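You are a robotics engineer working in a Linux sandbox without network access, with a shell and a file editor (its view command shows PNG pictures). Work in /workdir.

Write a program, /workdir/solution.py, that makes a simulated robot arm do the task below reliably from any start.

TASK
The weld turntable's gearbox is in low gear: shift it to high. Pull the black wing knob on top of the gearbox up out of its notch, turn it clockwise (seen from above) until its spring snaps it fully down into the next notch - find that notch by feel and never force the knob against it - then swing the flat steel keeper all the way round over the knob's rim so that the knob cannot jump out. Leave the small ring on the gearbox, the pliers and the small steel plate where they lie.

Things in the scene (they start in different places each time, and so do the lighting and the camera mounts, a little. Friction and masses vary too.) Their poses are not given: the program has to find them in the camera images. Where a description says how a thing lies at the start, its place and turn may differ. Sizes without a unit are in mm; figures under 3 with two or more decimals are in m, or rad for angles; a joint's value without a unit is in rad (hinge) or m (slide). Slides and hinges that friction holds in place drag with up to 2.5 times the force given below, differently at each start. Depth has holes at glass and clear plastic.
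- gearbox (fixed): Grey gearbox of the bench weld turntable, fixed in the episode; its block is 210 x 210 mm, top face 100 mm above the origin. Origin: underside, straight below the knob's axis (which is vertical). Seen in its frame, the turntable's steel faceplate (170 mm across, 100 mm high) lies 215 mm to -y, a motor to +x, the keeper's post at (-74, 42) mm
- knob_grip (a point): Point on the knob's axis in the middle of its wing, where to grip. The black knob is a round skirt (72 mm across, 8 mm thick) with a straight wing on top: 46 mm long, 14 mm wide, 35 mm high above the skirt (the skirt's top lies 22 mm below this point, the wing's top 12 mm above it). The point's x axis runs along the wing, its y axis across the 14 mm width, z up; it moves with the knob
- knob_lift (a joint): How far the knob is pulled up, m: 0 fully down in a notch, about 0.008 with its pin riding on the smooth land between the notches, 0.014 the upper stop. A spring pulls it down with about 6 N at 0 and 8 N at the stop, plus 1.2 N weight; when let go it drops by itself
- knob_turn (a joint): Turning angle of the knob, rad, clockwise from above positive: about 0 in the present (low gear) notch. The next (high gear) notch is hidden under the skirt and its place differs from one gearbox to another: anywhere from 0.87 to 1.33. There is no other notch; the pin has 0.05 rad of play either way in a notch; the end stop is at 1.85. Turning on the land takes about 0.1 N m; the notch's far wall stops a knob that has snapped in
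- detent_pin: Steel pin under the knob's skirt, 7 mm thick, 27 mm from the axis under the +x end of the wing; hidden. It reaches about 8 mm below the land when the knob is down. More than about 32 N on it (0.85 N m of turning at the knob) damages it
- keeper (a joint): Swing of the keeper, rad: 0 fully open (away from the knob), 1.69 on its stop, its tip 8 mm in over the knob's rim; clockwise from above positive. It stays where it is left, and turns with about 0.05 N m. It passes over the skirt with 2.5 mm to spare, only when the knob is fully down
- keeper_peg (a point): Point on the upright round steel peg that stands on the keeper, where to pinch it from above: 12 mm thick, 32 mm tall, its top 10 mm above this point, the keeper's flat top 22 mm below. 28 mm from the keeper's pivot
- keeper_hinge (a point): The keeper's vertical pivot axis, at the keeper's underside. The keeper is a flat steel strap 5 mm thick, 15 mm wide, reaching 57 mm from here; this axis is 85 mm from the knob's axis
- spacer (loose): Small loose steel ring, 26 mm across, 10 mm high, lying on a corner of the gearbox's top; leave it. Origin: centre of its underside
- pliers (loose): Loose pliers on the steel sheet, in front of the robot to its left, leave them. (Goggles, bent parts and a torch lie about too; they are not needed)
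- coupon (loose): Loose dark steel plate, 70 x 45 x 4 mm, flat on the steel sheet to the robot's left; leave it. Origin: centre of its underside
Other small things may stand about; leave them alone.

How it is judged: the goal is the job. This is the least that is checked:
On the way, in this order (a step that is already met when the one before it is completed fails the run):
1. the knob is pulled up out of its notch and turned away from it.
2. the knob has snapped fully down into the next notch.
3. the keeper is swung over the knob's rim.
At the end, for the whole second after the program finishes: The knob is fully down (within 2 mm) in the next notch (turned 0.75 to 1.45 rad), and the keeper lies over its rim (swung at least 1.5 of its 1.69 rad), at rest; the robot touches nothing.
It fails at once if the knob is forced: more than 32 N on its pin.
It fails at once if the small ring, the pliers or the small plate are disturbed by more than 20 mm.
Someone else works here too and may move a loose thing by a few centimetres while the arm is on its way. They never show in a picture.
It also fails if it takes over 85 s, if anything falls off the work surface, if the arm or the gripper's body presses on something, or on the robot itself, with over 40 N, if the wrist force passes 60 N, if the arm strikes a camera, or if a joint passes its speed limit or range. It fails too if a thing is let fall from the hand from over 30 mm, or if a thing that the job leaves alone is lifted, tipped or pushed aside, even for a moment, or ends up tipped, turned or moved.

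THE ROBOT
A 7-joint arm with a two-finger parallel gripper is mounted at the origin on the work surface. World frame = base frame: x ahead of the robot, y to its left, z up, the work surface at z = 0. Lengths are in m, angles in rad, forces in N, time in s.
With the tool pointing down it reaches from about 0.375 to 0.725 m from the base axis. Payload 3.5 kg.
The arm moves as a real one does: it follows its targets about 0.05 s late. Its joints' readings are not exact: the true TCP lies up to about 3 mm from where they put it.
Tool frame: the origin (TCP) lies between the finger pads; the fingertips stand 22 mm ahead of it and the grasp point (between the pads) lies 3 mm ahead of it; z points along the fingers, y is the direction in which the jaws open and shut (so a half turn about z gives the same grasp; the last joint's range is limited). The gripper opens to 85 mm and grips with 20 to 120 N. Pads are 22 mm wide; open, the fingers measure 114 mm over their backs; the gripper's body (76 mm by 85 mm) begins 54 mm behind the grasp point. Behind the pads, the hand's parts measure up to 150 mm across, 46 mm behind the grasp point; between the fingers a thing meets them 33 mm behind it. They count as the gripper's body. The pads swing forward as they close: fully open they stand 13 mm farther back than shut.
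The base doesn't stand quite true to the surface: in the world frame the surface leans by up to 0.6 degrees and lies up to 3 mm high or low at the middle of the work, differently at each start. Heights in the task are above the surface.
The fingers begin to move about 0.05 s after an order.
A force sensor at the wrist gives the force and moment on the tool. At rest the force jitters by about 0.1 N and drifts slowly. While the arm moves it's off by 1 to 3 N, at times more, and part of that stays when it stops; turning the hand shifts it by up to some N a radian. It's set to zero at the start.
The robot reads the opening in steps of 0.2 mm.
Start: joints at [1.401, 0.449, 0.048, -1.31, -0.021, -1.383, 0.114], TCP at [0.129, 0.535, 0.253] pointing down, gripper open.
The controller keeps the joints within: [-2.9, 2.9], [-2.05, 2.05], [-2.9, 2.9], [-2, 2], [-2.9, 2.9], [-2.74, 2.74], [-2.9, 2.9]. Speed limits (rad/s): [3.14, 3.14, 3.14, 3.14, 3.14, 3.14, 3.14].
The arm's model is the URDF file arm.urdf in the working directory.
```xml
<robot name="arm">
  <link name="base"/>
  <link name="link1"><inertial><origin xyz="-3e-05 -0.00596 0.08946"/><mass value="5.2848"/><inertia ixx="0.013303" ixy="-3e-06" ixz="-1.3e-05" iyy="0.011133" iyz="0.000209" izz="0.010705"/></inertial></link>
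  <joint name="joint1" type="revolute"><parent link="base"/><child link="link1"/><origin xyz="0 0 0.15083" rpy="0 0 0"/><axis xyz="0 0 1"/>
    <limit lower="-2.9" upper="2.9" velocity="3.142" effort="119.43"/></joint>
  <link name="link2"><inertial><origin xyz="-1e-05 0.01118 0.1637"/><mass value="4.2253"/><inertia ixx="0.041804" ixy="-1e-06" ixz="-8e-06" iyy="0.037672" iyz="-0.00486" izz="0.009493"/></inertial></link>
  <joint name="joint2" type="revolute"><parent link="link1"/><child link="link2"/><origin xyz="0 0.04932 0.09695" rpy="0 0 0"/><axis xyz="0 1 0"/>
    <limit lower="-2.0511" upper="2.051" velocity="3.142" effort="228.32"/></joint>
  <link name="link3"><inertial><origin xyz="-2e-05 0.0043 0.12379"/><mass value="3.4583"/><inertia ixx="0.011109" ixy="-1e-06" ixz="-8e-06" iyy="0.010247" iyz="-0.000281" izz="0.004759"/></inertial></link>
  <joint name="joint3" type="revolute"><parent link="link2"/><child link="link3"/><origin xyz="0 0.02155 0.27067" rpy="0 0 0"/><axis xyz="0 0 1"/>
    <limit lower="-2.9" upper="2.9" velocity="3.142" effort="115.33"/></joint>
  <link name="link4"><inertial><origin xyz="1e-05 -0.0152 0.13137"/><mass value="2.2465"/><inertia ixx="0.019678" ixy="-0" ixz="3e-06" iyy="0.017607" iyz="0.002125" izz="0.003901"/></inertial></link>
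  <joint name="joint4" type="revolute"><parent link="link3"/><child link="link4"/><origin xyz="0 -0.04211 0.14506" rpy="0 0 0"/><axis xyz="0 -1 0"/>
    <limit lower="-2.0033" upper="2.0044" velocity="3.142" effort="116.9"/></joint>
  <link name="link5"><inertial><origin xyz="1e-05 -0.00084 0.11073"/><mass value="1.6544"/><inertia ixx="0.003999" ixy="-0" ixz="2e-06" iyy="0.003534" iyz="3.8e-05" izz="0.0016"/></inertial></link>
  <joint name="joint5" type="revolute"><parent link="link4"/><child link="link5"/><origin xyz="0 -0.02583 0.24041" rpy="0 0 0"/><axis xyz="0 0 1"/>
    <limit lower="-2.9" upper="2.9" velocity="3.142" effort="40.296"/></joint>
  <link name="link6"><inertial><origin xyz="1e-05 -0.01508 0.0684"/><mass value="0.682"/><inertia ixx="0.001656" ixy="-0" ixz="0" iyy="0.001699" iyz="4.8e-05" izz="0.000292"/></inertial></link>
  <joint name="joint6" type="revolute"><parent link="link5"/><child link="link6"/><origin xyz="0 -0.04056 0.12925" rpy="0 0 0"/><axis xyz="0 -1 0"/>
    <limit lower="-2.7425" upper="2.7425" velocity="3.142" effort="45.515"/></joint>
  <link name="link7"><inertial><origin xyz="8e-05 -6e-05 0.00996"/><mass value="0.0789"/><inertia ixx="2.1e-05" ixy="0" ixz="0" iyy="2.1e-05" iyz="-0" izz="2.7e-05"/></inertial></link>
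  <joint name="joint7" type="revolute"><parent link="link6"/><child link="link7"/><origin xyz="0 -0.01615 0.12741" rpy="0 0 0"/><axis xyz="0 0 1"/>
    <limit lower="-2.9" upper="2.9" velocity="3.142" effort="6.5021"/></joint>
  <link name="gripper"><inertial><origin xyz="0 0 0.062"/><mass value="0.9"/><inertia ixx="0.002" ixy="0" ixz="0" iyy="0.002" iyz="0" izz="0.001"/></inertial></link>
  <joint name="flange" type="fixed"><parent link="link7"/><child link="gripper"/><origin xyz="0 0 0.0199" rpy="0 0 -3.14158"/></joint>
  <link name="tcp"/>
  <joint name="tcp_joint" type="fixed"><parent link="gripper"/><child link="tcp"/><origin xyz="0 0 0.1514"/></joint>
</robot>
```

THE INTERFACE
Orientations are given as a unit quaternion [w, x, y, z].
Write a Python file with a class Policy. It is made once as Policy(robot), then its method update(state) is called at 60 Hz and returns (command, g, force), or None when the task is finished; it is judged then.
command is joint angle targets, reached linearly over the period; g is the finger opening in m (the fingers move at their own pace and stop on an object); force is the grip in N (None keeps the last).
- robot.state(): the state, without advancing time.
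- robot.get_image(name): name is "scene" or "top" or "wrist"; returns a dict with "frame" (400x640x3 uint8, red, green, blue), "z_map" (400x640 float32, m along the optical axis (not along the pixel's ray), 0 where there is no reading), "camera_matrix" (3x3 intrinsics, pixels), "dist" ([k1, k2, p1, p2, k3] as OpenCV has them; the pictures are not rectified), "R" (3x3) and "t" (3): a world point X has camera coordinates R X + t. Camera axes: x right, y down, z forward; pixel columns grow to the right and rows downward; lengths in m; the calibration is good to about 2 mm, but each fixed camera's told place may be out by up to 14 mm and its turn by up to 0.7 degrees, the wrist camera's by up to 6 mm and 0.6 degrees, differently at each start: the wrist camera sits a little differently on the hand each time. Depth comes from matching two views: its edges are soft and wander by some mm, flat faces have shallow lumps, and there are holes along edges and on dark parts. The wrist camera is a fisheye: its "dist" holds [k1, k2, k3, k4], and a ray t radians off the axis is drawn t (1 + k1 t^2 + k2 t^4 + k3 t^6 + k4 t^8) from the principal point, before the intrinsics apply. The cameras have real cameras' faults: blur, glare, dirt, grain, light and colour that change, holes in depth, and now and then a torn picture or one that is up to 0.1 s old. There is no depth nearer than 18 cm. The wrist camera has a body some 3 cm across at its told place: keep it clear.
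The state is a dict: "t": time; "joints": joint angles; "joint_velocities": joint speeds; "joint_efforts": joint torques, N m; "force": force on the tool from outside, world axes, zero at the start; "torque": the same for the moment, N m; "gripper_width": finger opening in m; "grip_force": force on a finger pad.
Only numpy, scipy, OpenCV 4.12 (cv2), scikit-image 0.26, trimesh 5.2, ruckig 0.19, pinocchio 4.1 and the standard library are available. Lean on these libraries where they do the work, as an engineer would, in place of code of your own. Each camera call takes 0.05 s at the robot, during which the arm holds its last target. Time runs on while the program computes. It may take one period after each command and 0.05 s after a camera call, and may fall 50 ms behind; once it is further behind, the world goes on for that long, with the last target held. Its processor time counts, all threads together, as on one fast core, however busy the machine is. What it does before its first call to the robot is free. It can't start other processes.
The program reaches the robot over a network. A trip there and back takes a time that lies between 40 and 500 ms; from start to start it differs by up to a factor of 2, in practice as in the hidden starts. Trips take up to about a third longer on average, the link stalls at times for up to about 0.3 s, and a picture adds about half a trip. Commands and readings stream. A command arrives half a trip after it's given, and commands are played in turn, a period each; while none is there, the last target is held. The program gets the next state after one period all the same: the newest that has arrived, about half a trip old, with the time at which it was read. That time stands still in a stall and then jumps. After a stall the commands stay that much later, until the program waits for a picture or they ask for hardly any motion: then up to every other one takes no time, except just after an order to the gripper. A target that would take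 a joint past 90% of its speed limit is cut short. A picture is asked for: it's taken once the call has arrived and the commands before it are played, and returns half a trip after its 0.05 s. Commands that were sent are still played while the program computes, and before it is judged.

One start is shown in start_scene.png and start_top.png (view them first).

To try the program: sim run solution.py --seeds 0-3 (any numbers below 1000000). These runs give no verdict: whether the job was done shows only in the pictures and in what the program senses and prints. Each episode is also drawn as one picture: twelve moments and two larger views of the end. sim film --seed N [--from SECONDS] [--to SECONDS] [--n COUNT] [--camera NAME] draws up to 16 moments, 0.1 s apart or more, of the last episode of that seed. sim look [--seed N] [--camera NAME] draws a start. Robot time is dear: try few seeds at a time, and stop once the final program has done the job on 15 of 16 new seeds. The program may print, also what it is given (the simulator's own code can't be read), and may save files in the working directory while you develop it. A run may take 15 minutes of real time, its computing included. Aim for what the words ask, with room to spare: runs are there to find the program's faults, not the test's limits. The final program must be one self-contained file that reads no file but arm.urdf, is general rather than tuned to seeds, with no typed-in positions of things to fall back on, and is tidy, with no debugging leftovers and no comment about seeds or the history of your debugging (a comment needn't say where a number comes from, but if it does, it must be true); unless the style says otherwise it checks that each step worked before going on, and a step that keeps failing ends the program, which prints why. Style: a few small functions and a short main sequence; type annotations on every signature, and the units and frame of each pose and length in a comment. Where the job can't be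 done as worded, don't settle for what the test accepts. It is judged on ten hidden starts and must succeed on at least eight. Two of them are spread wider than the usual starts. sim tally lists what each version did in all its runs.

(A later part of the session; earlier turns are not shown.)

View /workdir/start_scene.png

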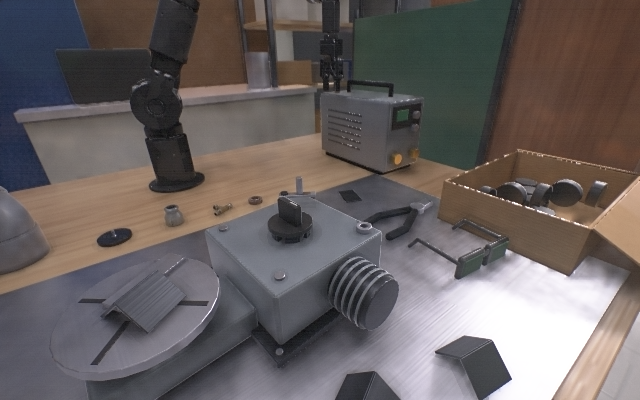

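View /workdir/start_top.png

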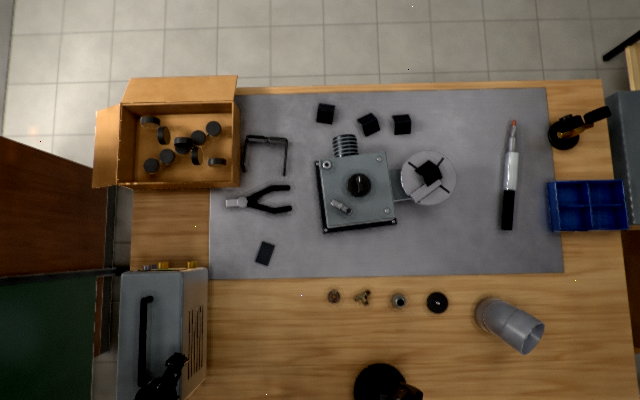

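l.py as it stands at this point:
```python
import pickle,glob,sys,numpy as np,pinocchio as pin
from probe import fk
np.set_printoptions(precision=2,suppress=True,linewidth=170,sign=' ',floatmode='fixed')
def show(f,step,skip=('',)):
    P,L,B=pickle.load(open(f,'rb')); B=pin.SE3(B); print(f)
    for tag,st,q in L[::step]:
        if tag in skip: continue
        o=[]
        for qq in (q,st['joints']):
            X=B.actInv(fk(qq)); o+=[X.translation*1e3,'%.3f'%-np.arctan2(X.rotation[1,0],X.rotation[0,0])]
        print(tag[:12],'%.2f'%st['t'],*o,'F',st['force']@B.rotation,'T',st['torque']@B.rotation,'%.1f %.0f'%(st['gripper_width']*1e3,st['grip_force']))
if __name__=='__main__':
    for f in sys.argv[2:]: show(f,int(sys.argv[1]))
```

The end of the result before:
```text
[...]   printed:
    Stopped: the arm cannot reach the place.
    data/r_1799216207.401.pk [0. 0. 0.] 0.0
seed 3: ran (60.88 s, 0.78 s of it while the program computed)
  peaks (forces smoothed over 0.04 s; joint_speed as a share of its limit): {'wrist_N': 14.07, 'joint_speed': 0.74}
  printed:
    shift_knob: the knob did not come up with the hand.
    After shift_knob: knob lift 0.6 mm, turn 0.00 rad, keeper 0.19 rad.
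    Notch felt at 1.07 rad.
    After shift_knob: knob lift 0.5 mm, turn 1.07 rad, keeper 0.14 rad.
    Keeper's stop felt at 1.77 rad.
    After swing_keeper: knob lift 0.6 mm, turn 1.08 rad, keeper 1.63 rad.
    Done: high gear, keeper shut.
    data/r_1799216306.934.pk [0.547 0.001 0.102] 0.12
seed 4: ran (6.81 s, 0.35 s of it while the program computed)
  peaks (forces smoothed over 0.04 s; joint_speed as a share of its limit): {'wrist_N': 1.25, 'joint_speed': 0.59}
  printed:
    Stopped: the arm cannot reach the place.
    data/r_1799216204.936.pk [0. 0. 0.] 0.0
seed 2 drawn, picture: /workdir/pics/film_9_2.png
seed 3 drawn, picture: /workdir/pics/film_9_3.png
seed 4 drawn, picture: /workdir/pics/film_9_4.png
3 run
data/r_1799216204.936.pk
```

```bash
cd /workdir; python l.py 20 data/r_1799216306.934.pk
```

View /workdir/pics/film_9_3.png

```text
data/r_1799216306.934.pk
move 11.49 [  0.04 -14.09 147.28] -1.465 [ -0.01 -15.09 149.77] -1.559 F [-0.55  0.08 -0.43] T [-0.01  0.01  0.01] 84.4 0
move 11.82 [  0.24  -9.22 132.78] -0.952 [  1.40 -13.94 143.31] -1.244 F [-0.12 -0.28 -0.99] T [-0.02  0.02 -0.00] 37.2 0
move 12.16 [  0.49  -3.34 115.27] -0.332 [  1.63  -8.25 125.87] -0.629 F [ 0.20 -0.66 -0.33] T [-0.01  0.02 -0.00] 36.1 0
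move 12.49 [  0.63  -0.13 105.71] 0.006 [  1.88  -2.85 110.80] -0.102 F [ 0.25 -0.45 -0.46] T [-0.00  0.02  0.00] 36.1 0
move 12.82 [ 0.54 -0.08 98.55] 0.010 [  1.47  -0.57 105.27] 0.013 F [-0.20 -0.61 -0.22] T [-0.03  0.02 -0.01] 36.1 0
move 13.16 [ 0.32 -0.05 80.61] 0.010 [ 0.59 -0.09 90.45] 0.011 F [-0.05 -0.51 -0.50] T [-0.00  0.02 -0.01] 36.1 0
move 13.49 [ 0.10 -0.01 62.40] 0.010 [ 0.20 -0.00 70.84] 0.010 F [ 0.60 -0.51 -0.53] T [-0.01  0.01 -0.00] 36.1 0
wait 13.82 [  0.00   0.00  54.61] 0.010 [-0.01  0.05 56.48] 0.010 F [ 0.18 -1.00 -0.20] T [-0.01  0.01 -0.00] 36.1 0
wait 14.16 [  0.00   0.00  54.61] 0.010 [  0.00   0.04  54.56] 0.010 F [-0.04 -0.34 -0.19] T [ 0.00  0.02  0.00] 36.1 0
wait 14.49 [  0.00   0.00  54.61] 0.010 [-0.00  0.17 54.61] 0.009 F [-0.23  0.90  4.59] T [ 0.20  0.01 -0.01] 13.3 36
pull_up 14.82 [-0.01  0.18 56.74] 0.009 [  0.00   0.15  54.63] 0.009 F [-0.33  1.34  3.79] T [ 0.31  0.00 -0.01] 13.3 36
pull_up 15.16 [  0.02   0.20  59.39] 0.009 [-0.15  0.16 55.43] 0.009 F [ 5.93  0.26 -7.73] T [ 0.16 -1.28 -0.01] 13.3 34
pull_up 15.49 [  0.09   0.20  62.03] 0.009 [-0.14  0.13 57.93] 0.009 F [ 5.97  0.71 -8.63] T [ 0.29 -1.26 -0.01] 13.3 34
pull_up 15.82 [  0.13   0.20  64.68] 0.009 [-0.14  0.13 60.50] 0.009 F [ 6.25  0.39 -8.55] T [ 0.28 -1.26 -0.02] 13.3 34
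wait 16.16 [  0.14   0.19  66.00] 0.009 [-0.14  0.11 63.04] 0.009 F [ 5.46  0.96 -9.09] T [ 0.33 -1.23 -0.02] 13.3 34
wait 16.49 [  0.14   0.19  66.00] 0.009 [-0.14  0.11 63.13] 0.009 F [ 5.52  0.89 -8.95] T [ 0.32 -1.25 -0.02] 13.3 34
wait 16.82 [  0.14   0.19  66.00] 0.009 [-0.14  0.11 63.13] 0.009 F [ 5.56  0.83 -9.01] T [ 0.32 -1.23 -0.02] 13.3 34
wait 17.16 [  0.14   0.19  66.00] 0.009 [-0.14  0.11 63.13] 0.009 F [ 5.57  0.89 -8.92] T [ 0.32 -1.23 -0.02] 13.3 34
wait 17.49 [  0.14   0.19  66.00] 0.009 [-0.14  0.12 63.13] 0.009 F [ 5.58  1.01 -8.91] T [ 0.32 -1.24 -0.01] 13.3 34
wait 17.82 [  0.14   0.19  66.00] 0.009 [-0.14  0.12 63.12] 0.009 F [ 5.56  1.03 -9.09] T [ 0.33 -1.25 -0.02] 13.3 34
wait 18.16 [  0.14   0.19  66.00] 0.009 [-0.14  0.11 63.13] 0.009 F [ 5.53  0.92 -8.79] T [ 0.32 -1.25 -0.01] 13.3 34
wait 18.49 [  0.14   0.19  66.00] 0.009 [-0.14  0.11 63.13] 0.009 F [ 5.67  0.81 -8.86] T [ 0.32 -1.25 -0.02] 13.3 34
wait 18.82 [  0.14   0.19  66.00] 0.009 [-0.14  0.12 63.13] 0.009 F [ 5.70  0.96 -8.93] T [ 0.32 -1.25 -0.02] 13.3 34
wait 19.16 [  0.14   0.19  66.00] 0.009 [-0.14  0.11 63.13] 0.009 F [ 5.66  0.96 -9.00] T [ 0.33 -1.26 -0.01] 13.3 34
move 19.49 [  0.18   0.18  69.21] 0.009 [-1.87 -1.07 65.55] 0.010 F [-0.07 -0.87 -0.48] T [-0.00  0.01 -0.00] 36.1 0
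move 19.82 [  0.55   0.13  99.54] 0.009 [-0.24 -0.72 83.73] 0.011 F [ 0.46 -1.22 -0.53] T [ 0.00  0.01 -0.00] 36.1 0
move 22.10 [  0.10 -12.73 143.23] -1.322 [  0.48 -15.04 149.92] -1.507 F [-0.27  0.03 -0.11] T [-0.01  0.00  0.01] 69.4 0
move 22.43 [  0.33  -7.09 126.43] -0.731 [  0.95 -12.70 139.24] -1.044 F [-0.36 -0.46 -0.04] T [-0.02  0.03  0.00] 36.1 0
move 22.77 [  0.56  -1.73 110.45] -0.168 [  1.27  -6.54 121.40] -0.419 F [ 0.53  0.34 -0.85] T [-0.01  0.01  0.00] 36.1 0
move 23.10 [  0.62  -0.10 104.98] 0.003 [  1.53  -2.05 109.76] -0.013 F [-0.45 -0.19 -0.72] T [-0.00  0.02 -0.01] 36.1 0
move 23.43 [ 0.47 -0.07 92.96] 0.003 [  0.92  -0.41 101.71] 0.006 F [ 0.21 -0.58 -0.51] T [-0.02  0.02 -0.00] 36.1 0
move 23.77 [ 0.24 -0.04 73.70] 0.003 [ 0.41 -0.03 83.68] 0.004 F [-0.09 -0.74 -0.19] T [-0.02  0.00 -0.00] 36.1 0
move 24.10 [ 0.04 -0.01 57.93] 0.003 [  0.12   0.03  64.67] 0.003 F [ 0.18 -0.25 -0.47] T [ 0.00  0.00 -0.01] 36.1 0
wait 24.43 [-0.00  0.00 54.60] 0.003 [-0.03  0.07 54.65] 0.003 F [-0.10 -0.60 -0.42] T [-0.01  0.01  0.00] 36.1 0
wait 24.77 [-0.00  0.00 54.60] 0.003 [  0.00   0.06  54.54] 0.003 F [ 0.15 -0.68 -0.49] T [-0.01  0.01 -0.01] 31.2 0
pull_up 25.10 [-0.00  0.20 55.30] 0.003 [-0.01  0.20 54.63] 0.003 F [ 0.10  0.37  3.19] T [ 0.10  0.01 -0.01] 13.3 35
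pull_up 25.43 [-0.00  0.22 57.94] 0.003 [  0.01   0.20  54.68] 0.002 F [ 0.13  0.21 -0.17] T [ 0.09 -0.01 -0.03] 13.3 35
pull_up 25.77 [  0.02   0.22  60.58] 0.003 [-0.06  0.21 58.08] 0.002 F [ 2.62 -0.89 -8.25] T [-0.14 -0.53 -0.02] 13.3 34
pull_up 26.10 [  0.04   0.19  63.23] 0.003 [-0.07  0.18 61.65] 0.003 F [ 2.33 -0.57 -9.30] T [-0.13 -0.45 -0.01] 13.3 34
pull_up 26.43 [  0.03   0.18  65.87] 0.003 [-0.07  0.16 64.44] 0.003 F [ 2.13 -0.98 -9.24] T [-0.13 -0.39 -0.01] 13.3 34
turn_to 26.77 [  0.03   0.17  66.00] 0.029 [-0.06  0.15 65.98] 0.003 F [ 1.93 -0.92 -9.49] T [-0.12 -0.36  0.00] 13.3 34
turn_to 27.10 [  0.03   0.17  66.00] 0.083 [-0.06  0.21 65.98] 0.055 F [ 1.72 -0.75 -9.66] T [-0.07 -0.32  0.02] 13.3 34
turn_to 27.43 [  0.02   0.20  66.00] 0.136 [-0.05  0.27 65.97] 0.109 F [  1.12  -0.80 -10.05] T [-0.06 -0.30  0.01] 13.3 34
turn_to 27.77 [  0.02   0.24  66.00] 0.189 [-0.04  0.32 65.98] 0.163 F [ 1.25 -1.04 -9.58] T [-0.03 -0.31  0.00] 13.3 34
turn_to 28.10 [  0.03   0.29  66.00] 0.243 [-0.01  0.36 66.00] 0.216 F [ 0.90 -0.31 -9.61] T [ 0.06 -0.23  0.02] 13.3 34
turn_to 28.43 [  0.04   0.35  66.00] 0.296 [-0.01  0.39 65.99] 0.269 F [ 1.53  0.35 -9.54] T [ 0.16 -0.25  0.01] 13.3 34
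turn_to 28.77 [  0.05   0.41  66.00] 0.349 [-0.00  0.42 65.99] 0.323 F [ 1.49  0.93 -9.36] T [ 0.28 -0.28  0.02] 13.3 34
turn_to 29.10 [  0.06   0.47  66.00] 0.403 [  0.01   0.46  65.99] 0.376 F [ 1.62  1.29 -9.41] T [ 0.38 -0.33  0.01] 13.3 34
turn_to 29.43 [  0.07   0.52  66.00] 0.456 [  0.02   0.49  65.99] 0.430 F [ 2.20  1.80 -9.17] T [ 0.48 -0.38  0.02] 13.3 34
turn_to 29.77 [  0.10   0.58  66.00] 0.509 [  0.03   0.54  66.00] 0.483 F [ 2.07  1.83 -9.57] T [ 0.47 -0.42  0.02] 13.3 34
follow_sprin 30.10 [  0.12   0.63  65.77] 0.520 [  0.04   0.61  66.00] 0.520 F [ 2.24  0.85 -9.17] T [ 0.31 -0.44  0.02] 13.3 34
follow_sprin 30.43 [  0.13   0.66  65.48] 0.520 [  0.12   0.63  65.98] 0.520 F [ 0.44  0.26 -9.29] T [ 0.20 -0.02  0.01] 13.3 34
follow_sprin 30.77 [  0.13   0.67  65.19] 0.520 [  0.14   0.65  65.98] 0.520 F [-0.02 -0.03 -9.21] T [ 0.15  0.04  0.01] 13.3 34
follow_sprin 31.10 [  0.13   0.68  64.90] 0.520 [  0.14   0.66  65.99] 0.520 F [-0.10  0.02 -9.27] T [ 0.14  0.03  0.01] 13.3 34
follow_sprin 31.43 [  0.13   0.69  64.61] 0.520 [  0.14   0.67  65.36] 0.520 F [-0.38  0.00 -9.17] T [ 0.11  0.10  0.01] 13.3 34
follow_sprin 31.77 [  0.13   0.70  64.33] 0.520 [  0.15   0.67  64.58] 0.520 F [-0.26 -0.20 -8.94] T [ 0.14  0.06  0.00] 13.3 34
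follow_sprin 32.10 [  0.13   0.70  64.04] 0.520 [  0.15   0.68  64.21] 0.520 F [-0.23 -0.04 -9.07] T [ 0.11  0.04  0.00] 13.3 34
follow_sprin 32.43 [  0.13   0.71  63.76] 0.520 [  0.15   0.68  63.91] 0.520 F [-0.32 -0.02 -9.18] T [ 0.13  0.04  0.01] 13.3 34
follow_sprin 32.77 [  0.12   0.71  63.48] 0.520 [  0.15   0.70  63.72] 0.520 F [-0.77 -0.14 -7.72] T [ 0.11  0.10 -0.01] 13.3 34
follow_sprin 33.10 [  0.10   0.72  63.26] 0.520 [  0.13   0.71  63.64] 0.520 F [-1.83  0.42 -4.29] T [ 0.17  0.30  0.00] 13.3 34
wait 33.43 [  0.06   0.75  63.16] 0.520 [  0.12   0.72  63.56] 0.520 F [-3.13  0.96 -0.47] T [ 0.26  0.51  0.00] 13.3 35
wait 33.77 [  0.06   0.75  63.16] 0.520 [  0.11   0.73  63.50] 0.520 F [-4.31  1.52  2.77] T [ 0.35  0.69  0.01] 13.3 35
wait 34.10 [  0.06   0.75  63.16] 0.520 [  0.10   0.73  63.47] 0.520 F [-4.74  1.86  4.18] T [ 0.38  0.76  0.01] 13.3 35
turn_to_edge 34.43 [-0.02  0.80 63.16] 0.543 [  0.15   0.77  63.47] 0.529 F [-4.69  1.80  4.20] T [ 0.35  0.73  0.12] 13.3 35
turn_to_edge 34.77 [-0.04  0.85 63.16] 0.569 [  0.15   0.81  63.44] 0.555 F [-4.45  1.71  5.29] T [ 0.34  0.71  0.09] 13.3 36
turn_to_edge 35.10 [-0.05  0.90 63.16] 0.596 [  0.16   0.85  63.44] 0.582 F [-4.27  1.51  5.16] T [ 0.31  0.65  0.11] 13.3 36
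turn_to_edge 35.43 [-0.05  0.93 63.16] 0.623 [  0.18   0.88  63.44] 0.609 F [-4.23  1.42  5.28] T [ 0.29  0.66  0.10] 13.3 36
turn_to_edge 35.77 [-0.03  0.96 63.16] 0.649 [  0.20   0.91  63.44] 0.635 F [-3.85  0.97  5.25] T [ 0.25  0.67  0.11] 13.3 36
turn_to_edge 36.10 [-0.01  0.99 63.16] 0.676 [  0.22   0.93  63.44] 0.662 F [-3.85  1.64  4.84] T [ 0.28  0.65  0.10] 13.3 36
turn_to_edge 36.43 [-0.00  1.02 63.16] 0.702 [  0.24   0.95  63.44] 0.689 F [-4.16  2.03  5.07] T [ 0.34  0.63  0.11] 13.3 36
turn_to_edge 36.77 [  0.02   1.05  63.16] 0.729 [  0.25   0.99  63.44] 0.715 F [-3.67  1.18  4.59] T [ 0.26  0.58  0.10] 13.3 36
turn_to_edge 37.10 [  0.04   1.07  63.16] 0.756 [  0.26   1.01  63.44] 0.742 F [-3.15  1.40  4.81] T [ 0.29  0.57  0.10] 13.3 36
turn_to_edge 37.43 [  0.07   1.10  63.16] 0.782 [  0.27   1.05  63.42] 0.769 F [-3.02  0.99  5.35] T [ 0.25  0.50  0.10] 13.3 36
turn_to_edge 37.77 [  0.09   1.13  63.16] 0.809 [  0.29   1.06  63.42] 0.795 F [-3.22  1.31  4.92] T [ 0.27  0.49  0.10] 13.3 36
turn_to_edge 38.10 [  0.11   1.16  63.16] 0.836 [  0.31   1.08  63.42] 0.822 F [-3.29  1.68  5.03] T [ 0.29  0.49  0.09] 13.3 36
turn_to_edge 38.43 [  0.13   1.17  63.16] 0.862 [  0.33   1.12  63.42] 0.849 F [-3.12  0.99  4.69] T [ 0.20  0.48  0.09] 13.3 36
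turn_to_edge 38.77 [  0.16   1.20  63.16] 0.889 [  0.34   1.14  63.40] 0.875 F [-2.87  1.65  5.88] T [ 0.29  0.41  0.12] 13.3 36
turn_to_edge 39.10 [  0.18   1.23  63.16] 0.915 [  0.35   1.17  63.38] 0.902 F [-2.52  0.90  5.30] T [ 0.16  0.39  0.06] 13.3 36
turn_to_edge 39.43 [  0.20   1.24  63.16] 0.942 [  0.36   1.16  63.25] 0.929 F [-2.37  1.01  4.74] T [ 0.19  0.36  0.02] 13.3 36
turn_to 39.77 [  0.22   1.24  63.16] 0.969 [  0.33   1.15  62.96] 0.957 F [-1.13  0.24  1.73] T [ 0.08  0.03 -0.05] 13.3 35
turn_to 40.10 [  0.27   1.20  63.16] 0.995 [  0.39   1.13  62.61] 0.982 F [-0.38 -0.89 -5.28] T [-0.05 -0.01 -0.10] 13.3 34
turn_to 40.43 [  0.34   1.16  63.16] 1.021 [  0.48   1.13  62.52] 1.006 F [-0.29 -1.18 -8.93] T [-0.05  0.01  0.02] 13.3 34
turn_to 40.77 [  0.40   1.14  63.16] 1.048 [  0.49   1.15  62.52] 1.034 F [-0.15 -0.45 -8.53] T [-0.01 -0.09  0.02] 13.3 34
follow_sprin 41.10 [  0.46   1.15  63.11] 1.069 [  0.43   1.17  62.68] 1.061 F [ 2.58 -0.73 -8.59] T [ 0.00 -0.63  0.03] 13.3 34
follow_sprin 41.43 [  0.51   1.16  62.83] 1.069 [  0.46   1.17  62.86] 1.069 F [ 2.56 -0.67 -9.22] T [ 0.03 -0.58  0.03] 13.3 34
follow_sprin 41.77 [  0.54   1.16  62.54] 1.069 [  0.46   1.17  62.86] 1.069 F [ 2.58 -0.70 -9.02] T [ 0.02 -0.57  0.02] 13.3 34
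follow_sprin 42.10 [  0.56   1.16  62.26] 1.069 [  0.46   1.17  62.86] 1.069 F [ 2.54 -0.73 -8.93] T [ 0.02 -0.57  0.02] 13.3 34
follow_sprin 42.43 [  0.57   1.16  61.98] 1.069 [  0.55   1.16  62.44] 1.069 F [ 0.33 -0.38 -9.05] T [ 0.03 -0.10  0.03] 13.3 34
follow_sprin 42.77 [  0.57   1.17  61.69] 1.069 [  0.59   1.16  62.18] 1.069 F [-0.19 -0.29 -8.97] T [ 0.03  0.04  0.02] 13.3 34
follow_sprin 43.10 [  0.56   1.17  61.41] 1.069 [  0.57   1.16  61.66] 1.069 F [-0.23 -0.62 -9.10] T [ 0.01  0.02  0.01] 13.3 34
follow_sprin 43.43 [  0.55   1.17  61.14] 1.069 [  0.56   1.17  61.30] 1.069 F [-0.33 -0.80 -8.68] T [-0.03  0.01  0.02] 13.3 34
follow_sprin 43.77 [  0.54   1.16  60.86] 1.069 [  0.56   1.18  61.01] 1.069 F [-0.51 -0.79 -8.51] T [-0.03  0.01  0.01] 13.3 34
wait 44.10 [  0.54   1.16  60.84] 1.069 [  0.73   1.13  61.03] 1.069 F [-0.34 -0.70  0.19] T [-0.01  0.01 -0.01] 30.4 0
move 44.43 [  0.71   1.14  74.40] 1.069 [  0.61   1.14  61.10] 1.069 F [-0.07 -0.81 -0.52] T [-0.01  0.00  0.00] 36.1 0
move 44.77 [   1.07    1.08  103.63] 1.069 [  1.00   0.85  90.98] 1.069 F [-0.33 -1.09  0.06] T [-0.01  0.01 -0.01] 36.1 0
move 47.73 [-15.94   6.82 137.88] -1.419 [ -1.43 -15.00 149.56] -1.535 F [ 0.89 -0.01  0.03] T [-0.02 -0.04  0.00] 76.2 0
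move 48.06 [-52.76  57.21 109.88] -1.092 [-34.30  32.17 124.56] -1.242 F [-0.37  0.30 -1.25] T [ 0.01  0.03 -0.01] 36.1 0
move 48.39 [-59.21  66.00 101.66] -1.035 [-59.49  65.26 106.36] -1.032 F [ 0.12  0.34 -0.11] T [ 0.01  0.01 -0.00] 36.1 0
move 48.73 [-59.42  66.03  84.74] -1.035 [-59.30  65.86  95.45] -1.032 F [-0.19 -0.27 -0.31] T [-0.02  0.01 -0.00] 36.1 0
move 49.06 [-59.64  66.06  67.05] -1.035 [-59.59  66.00  75.13] -1.034 F [ 0.21 -0.13 -0.39] T [-0.00  0.01  0.01] 36.1 0
wait 49.39 [-59.70  66.07  62.50] -1.035 [-59.77  66.00  62.72] -1.034 F [ 0.35 -0.02  0.21] T [-0.00 -0.00  0.00] 36.1 0
wait 49.73 [-59.70  66.07  62.50] -1.035 [-59.72  65.99  62.44] -1.034 F [ 0.40 -0.14  0.26] T [ 0.00  0.00 -0.00] 35.5 0
swing_keeper 50.06 [-59.52  65.96  62.50] -1.027 [-59.40  65.84  62.50] -1.035 F [ 0.16 -0.14  2.06] T [ 0.02  0.02 -0.01] 10.9 27
swing_keeper 50.39 [-56.10  63.53  62.50] -0.877 [-58.13  65.13  62.40] -0.958 F [ 0.27 -0.69  5.68] T [-0.02 -0.01  0.09] 10.9 27
swing_keeper 50.73 [-53.09  60.62  62.50] -0.727 [-54.98  62.75  62.39] -0.809 F [-0.40 -0.37  5.83] T [ 0.02  0.04  0.09] 10.9 27
swing_keeper 51.06 [-50.54  57.29  62.50] -0.578 [-52.26  59.96  62.38] -0.659 F [ 0.04 -0.29  5.72] T [ 0.01  0.03  0.10] 10.9 27
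swing_keeper 51.39 [-48.52  53.62  62.50] -0.428 [-49.95  56.74  62.37] -0.510 F [-0.19  0.12  5.66] T [ 0.10  0.04  0.08] 10.9 27
swing_keeper 51.73 [-47.08  49.68  62.50] -0.278 [-48.15  53.16  62.37] -0.360 F [ 0.19  0.72  5.71] T [ 0.22  0.02  0.06] 10.9 27
swing_keeper 52.06 [-46.23  45.58  62.50] -0.128 [-46.90  49.34  62.36] -0.211 F [ 0.52  1.32  5.55] T [ 0.33  0.02  0.05] 10.9 27
swing_keeper 52.39 [-46.01  41.39  62.50] 0.022 [-46.25  45.39  62.34] -0.061 F [-0.62  2.14  5.54] T [ 0.44  0.05  0.02] 10.9 27
swing_keeper 52.73 [-46.41  37.22  62.50] 0.171 [-46.21  41.38  62.32] 0.088 F [-0.01  2.63  5.34] T [ 0.56  0.05  0.01] 10.9 27
swing_keeper 53.06 [-47.43  33.16  62.50] 0.321 [-46.75  37.42  62.31] 0.239 F [-0.24  3.40  5.10] T [ 0.70  0.07  0.00] 10.9 27
swing_keeper 53.39 [-48.05  31.49  62.50] 0.385 [-47.50  34.18  62.11] 0.365 F [-3.78  4.29 10.87] T [ 0.90  0.77  0.01] 10.9 28
swing_keeper 53.73 [-48.34  30.80  62.50] 0.412 [-47.73  33.57  62.09] 0.390 F [-3.86  4.14 11.94] T [ 0.93  0.70 -0.01] 10.9 28
swing_keeper 54.06 [-48.65  30.12  62.50] 0.438 [-48.04  32.87  62.11] 0.419 F [-3.20  4.01 11.56] T [ 0.93  0.56 -0.01] 10.9 28
swing_keeper 54.39 [-48.97  29.45  62.50] 0.465 [-48.36  32.18  62.12] 0.446 F [-1.93  4.16 10.86] T [ 0.93  0.41 -0.01] 10.9 28
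swing_keeper 54.73 [-49.32  28.78  62.50] 0.492 [-48.70  31.51  62.14] 0.473 F [-1.08  4.34 10.27] T [ 0.92  0.23 -0.02] 10.9 28
swing_keeper 55.06 [-49.68  28.13  62.50] 0.518 [-49.03  30.86  62.15] 0.500 F [-1.08  4.37  9.94] T [ 0.95  0.16 -0.03] 10.9 28
swing_keeper 55.39 [-50.05  27.49  62.50] 0.545 [-49.38  30.24  62.14] 0.526 F [-0.91  4.14  9.78] T [ 0.94  0.14 -0.03] 10.9 28
swing_keeper 55.73 [-50.45  26.85  62.50] 0.572 [-49.63  29.81  62.15] 0.550 F [-0.63  4.64  9.82] T [ 1.02  0.06  0.00] 10.9 28
swing_keeper 56.06 [-50.86  26.23  62.50] 0.598 [-49.63  29.80  62.14] 0.575 F [-0.18  5.66  9.88] T [ 1.23  0.05  0.14] 10.9 28
wait 56.39 [-50.88  26.20  62.50] 0.600 [-50.66  27.15  61.39] 0.596 F [ 0.27 -0.74  0.09] T [-0.02  0.01  0.00] 30.4 0
move 56.73 [-50.73  26.18  74.55] 0.600 [-50.81  25.32  62.41] 0.601 F [ 0.30 -0.65 -0.61] T [-0.01  0.00  0.00] 36.1 0
move 57.06 [-50.38  26.12 103.61] 0.600 [-50.90  24.95  91.17] 0.601 F [-0.33 -0.97  0.02] T [-0.01  0.02 -0.00] 36.1 0
```

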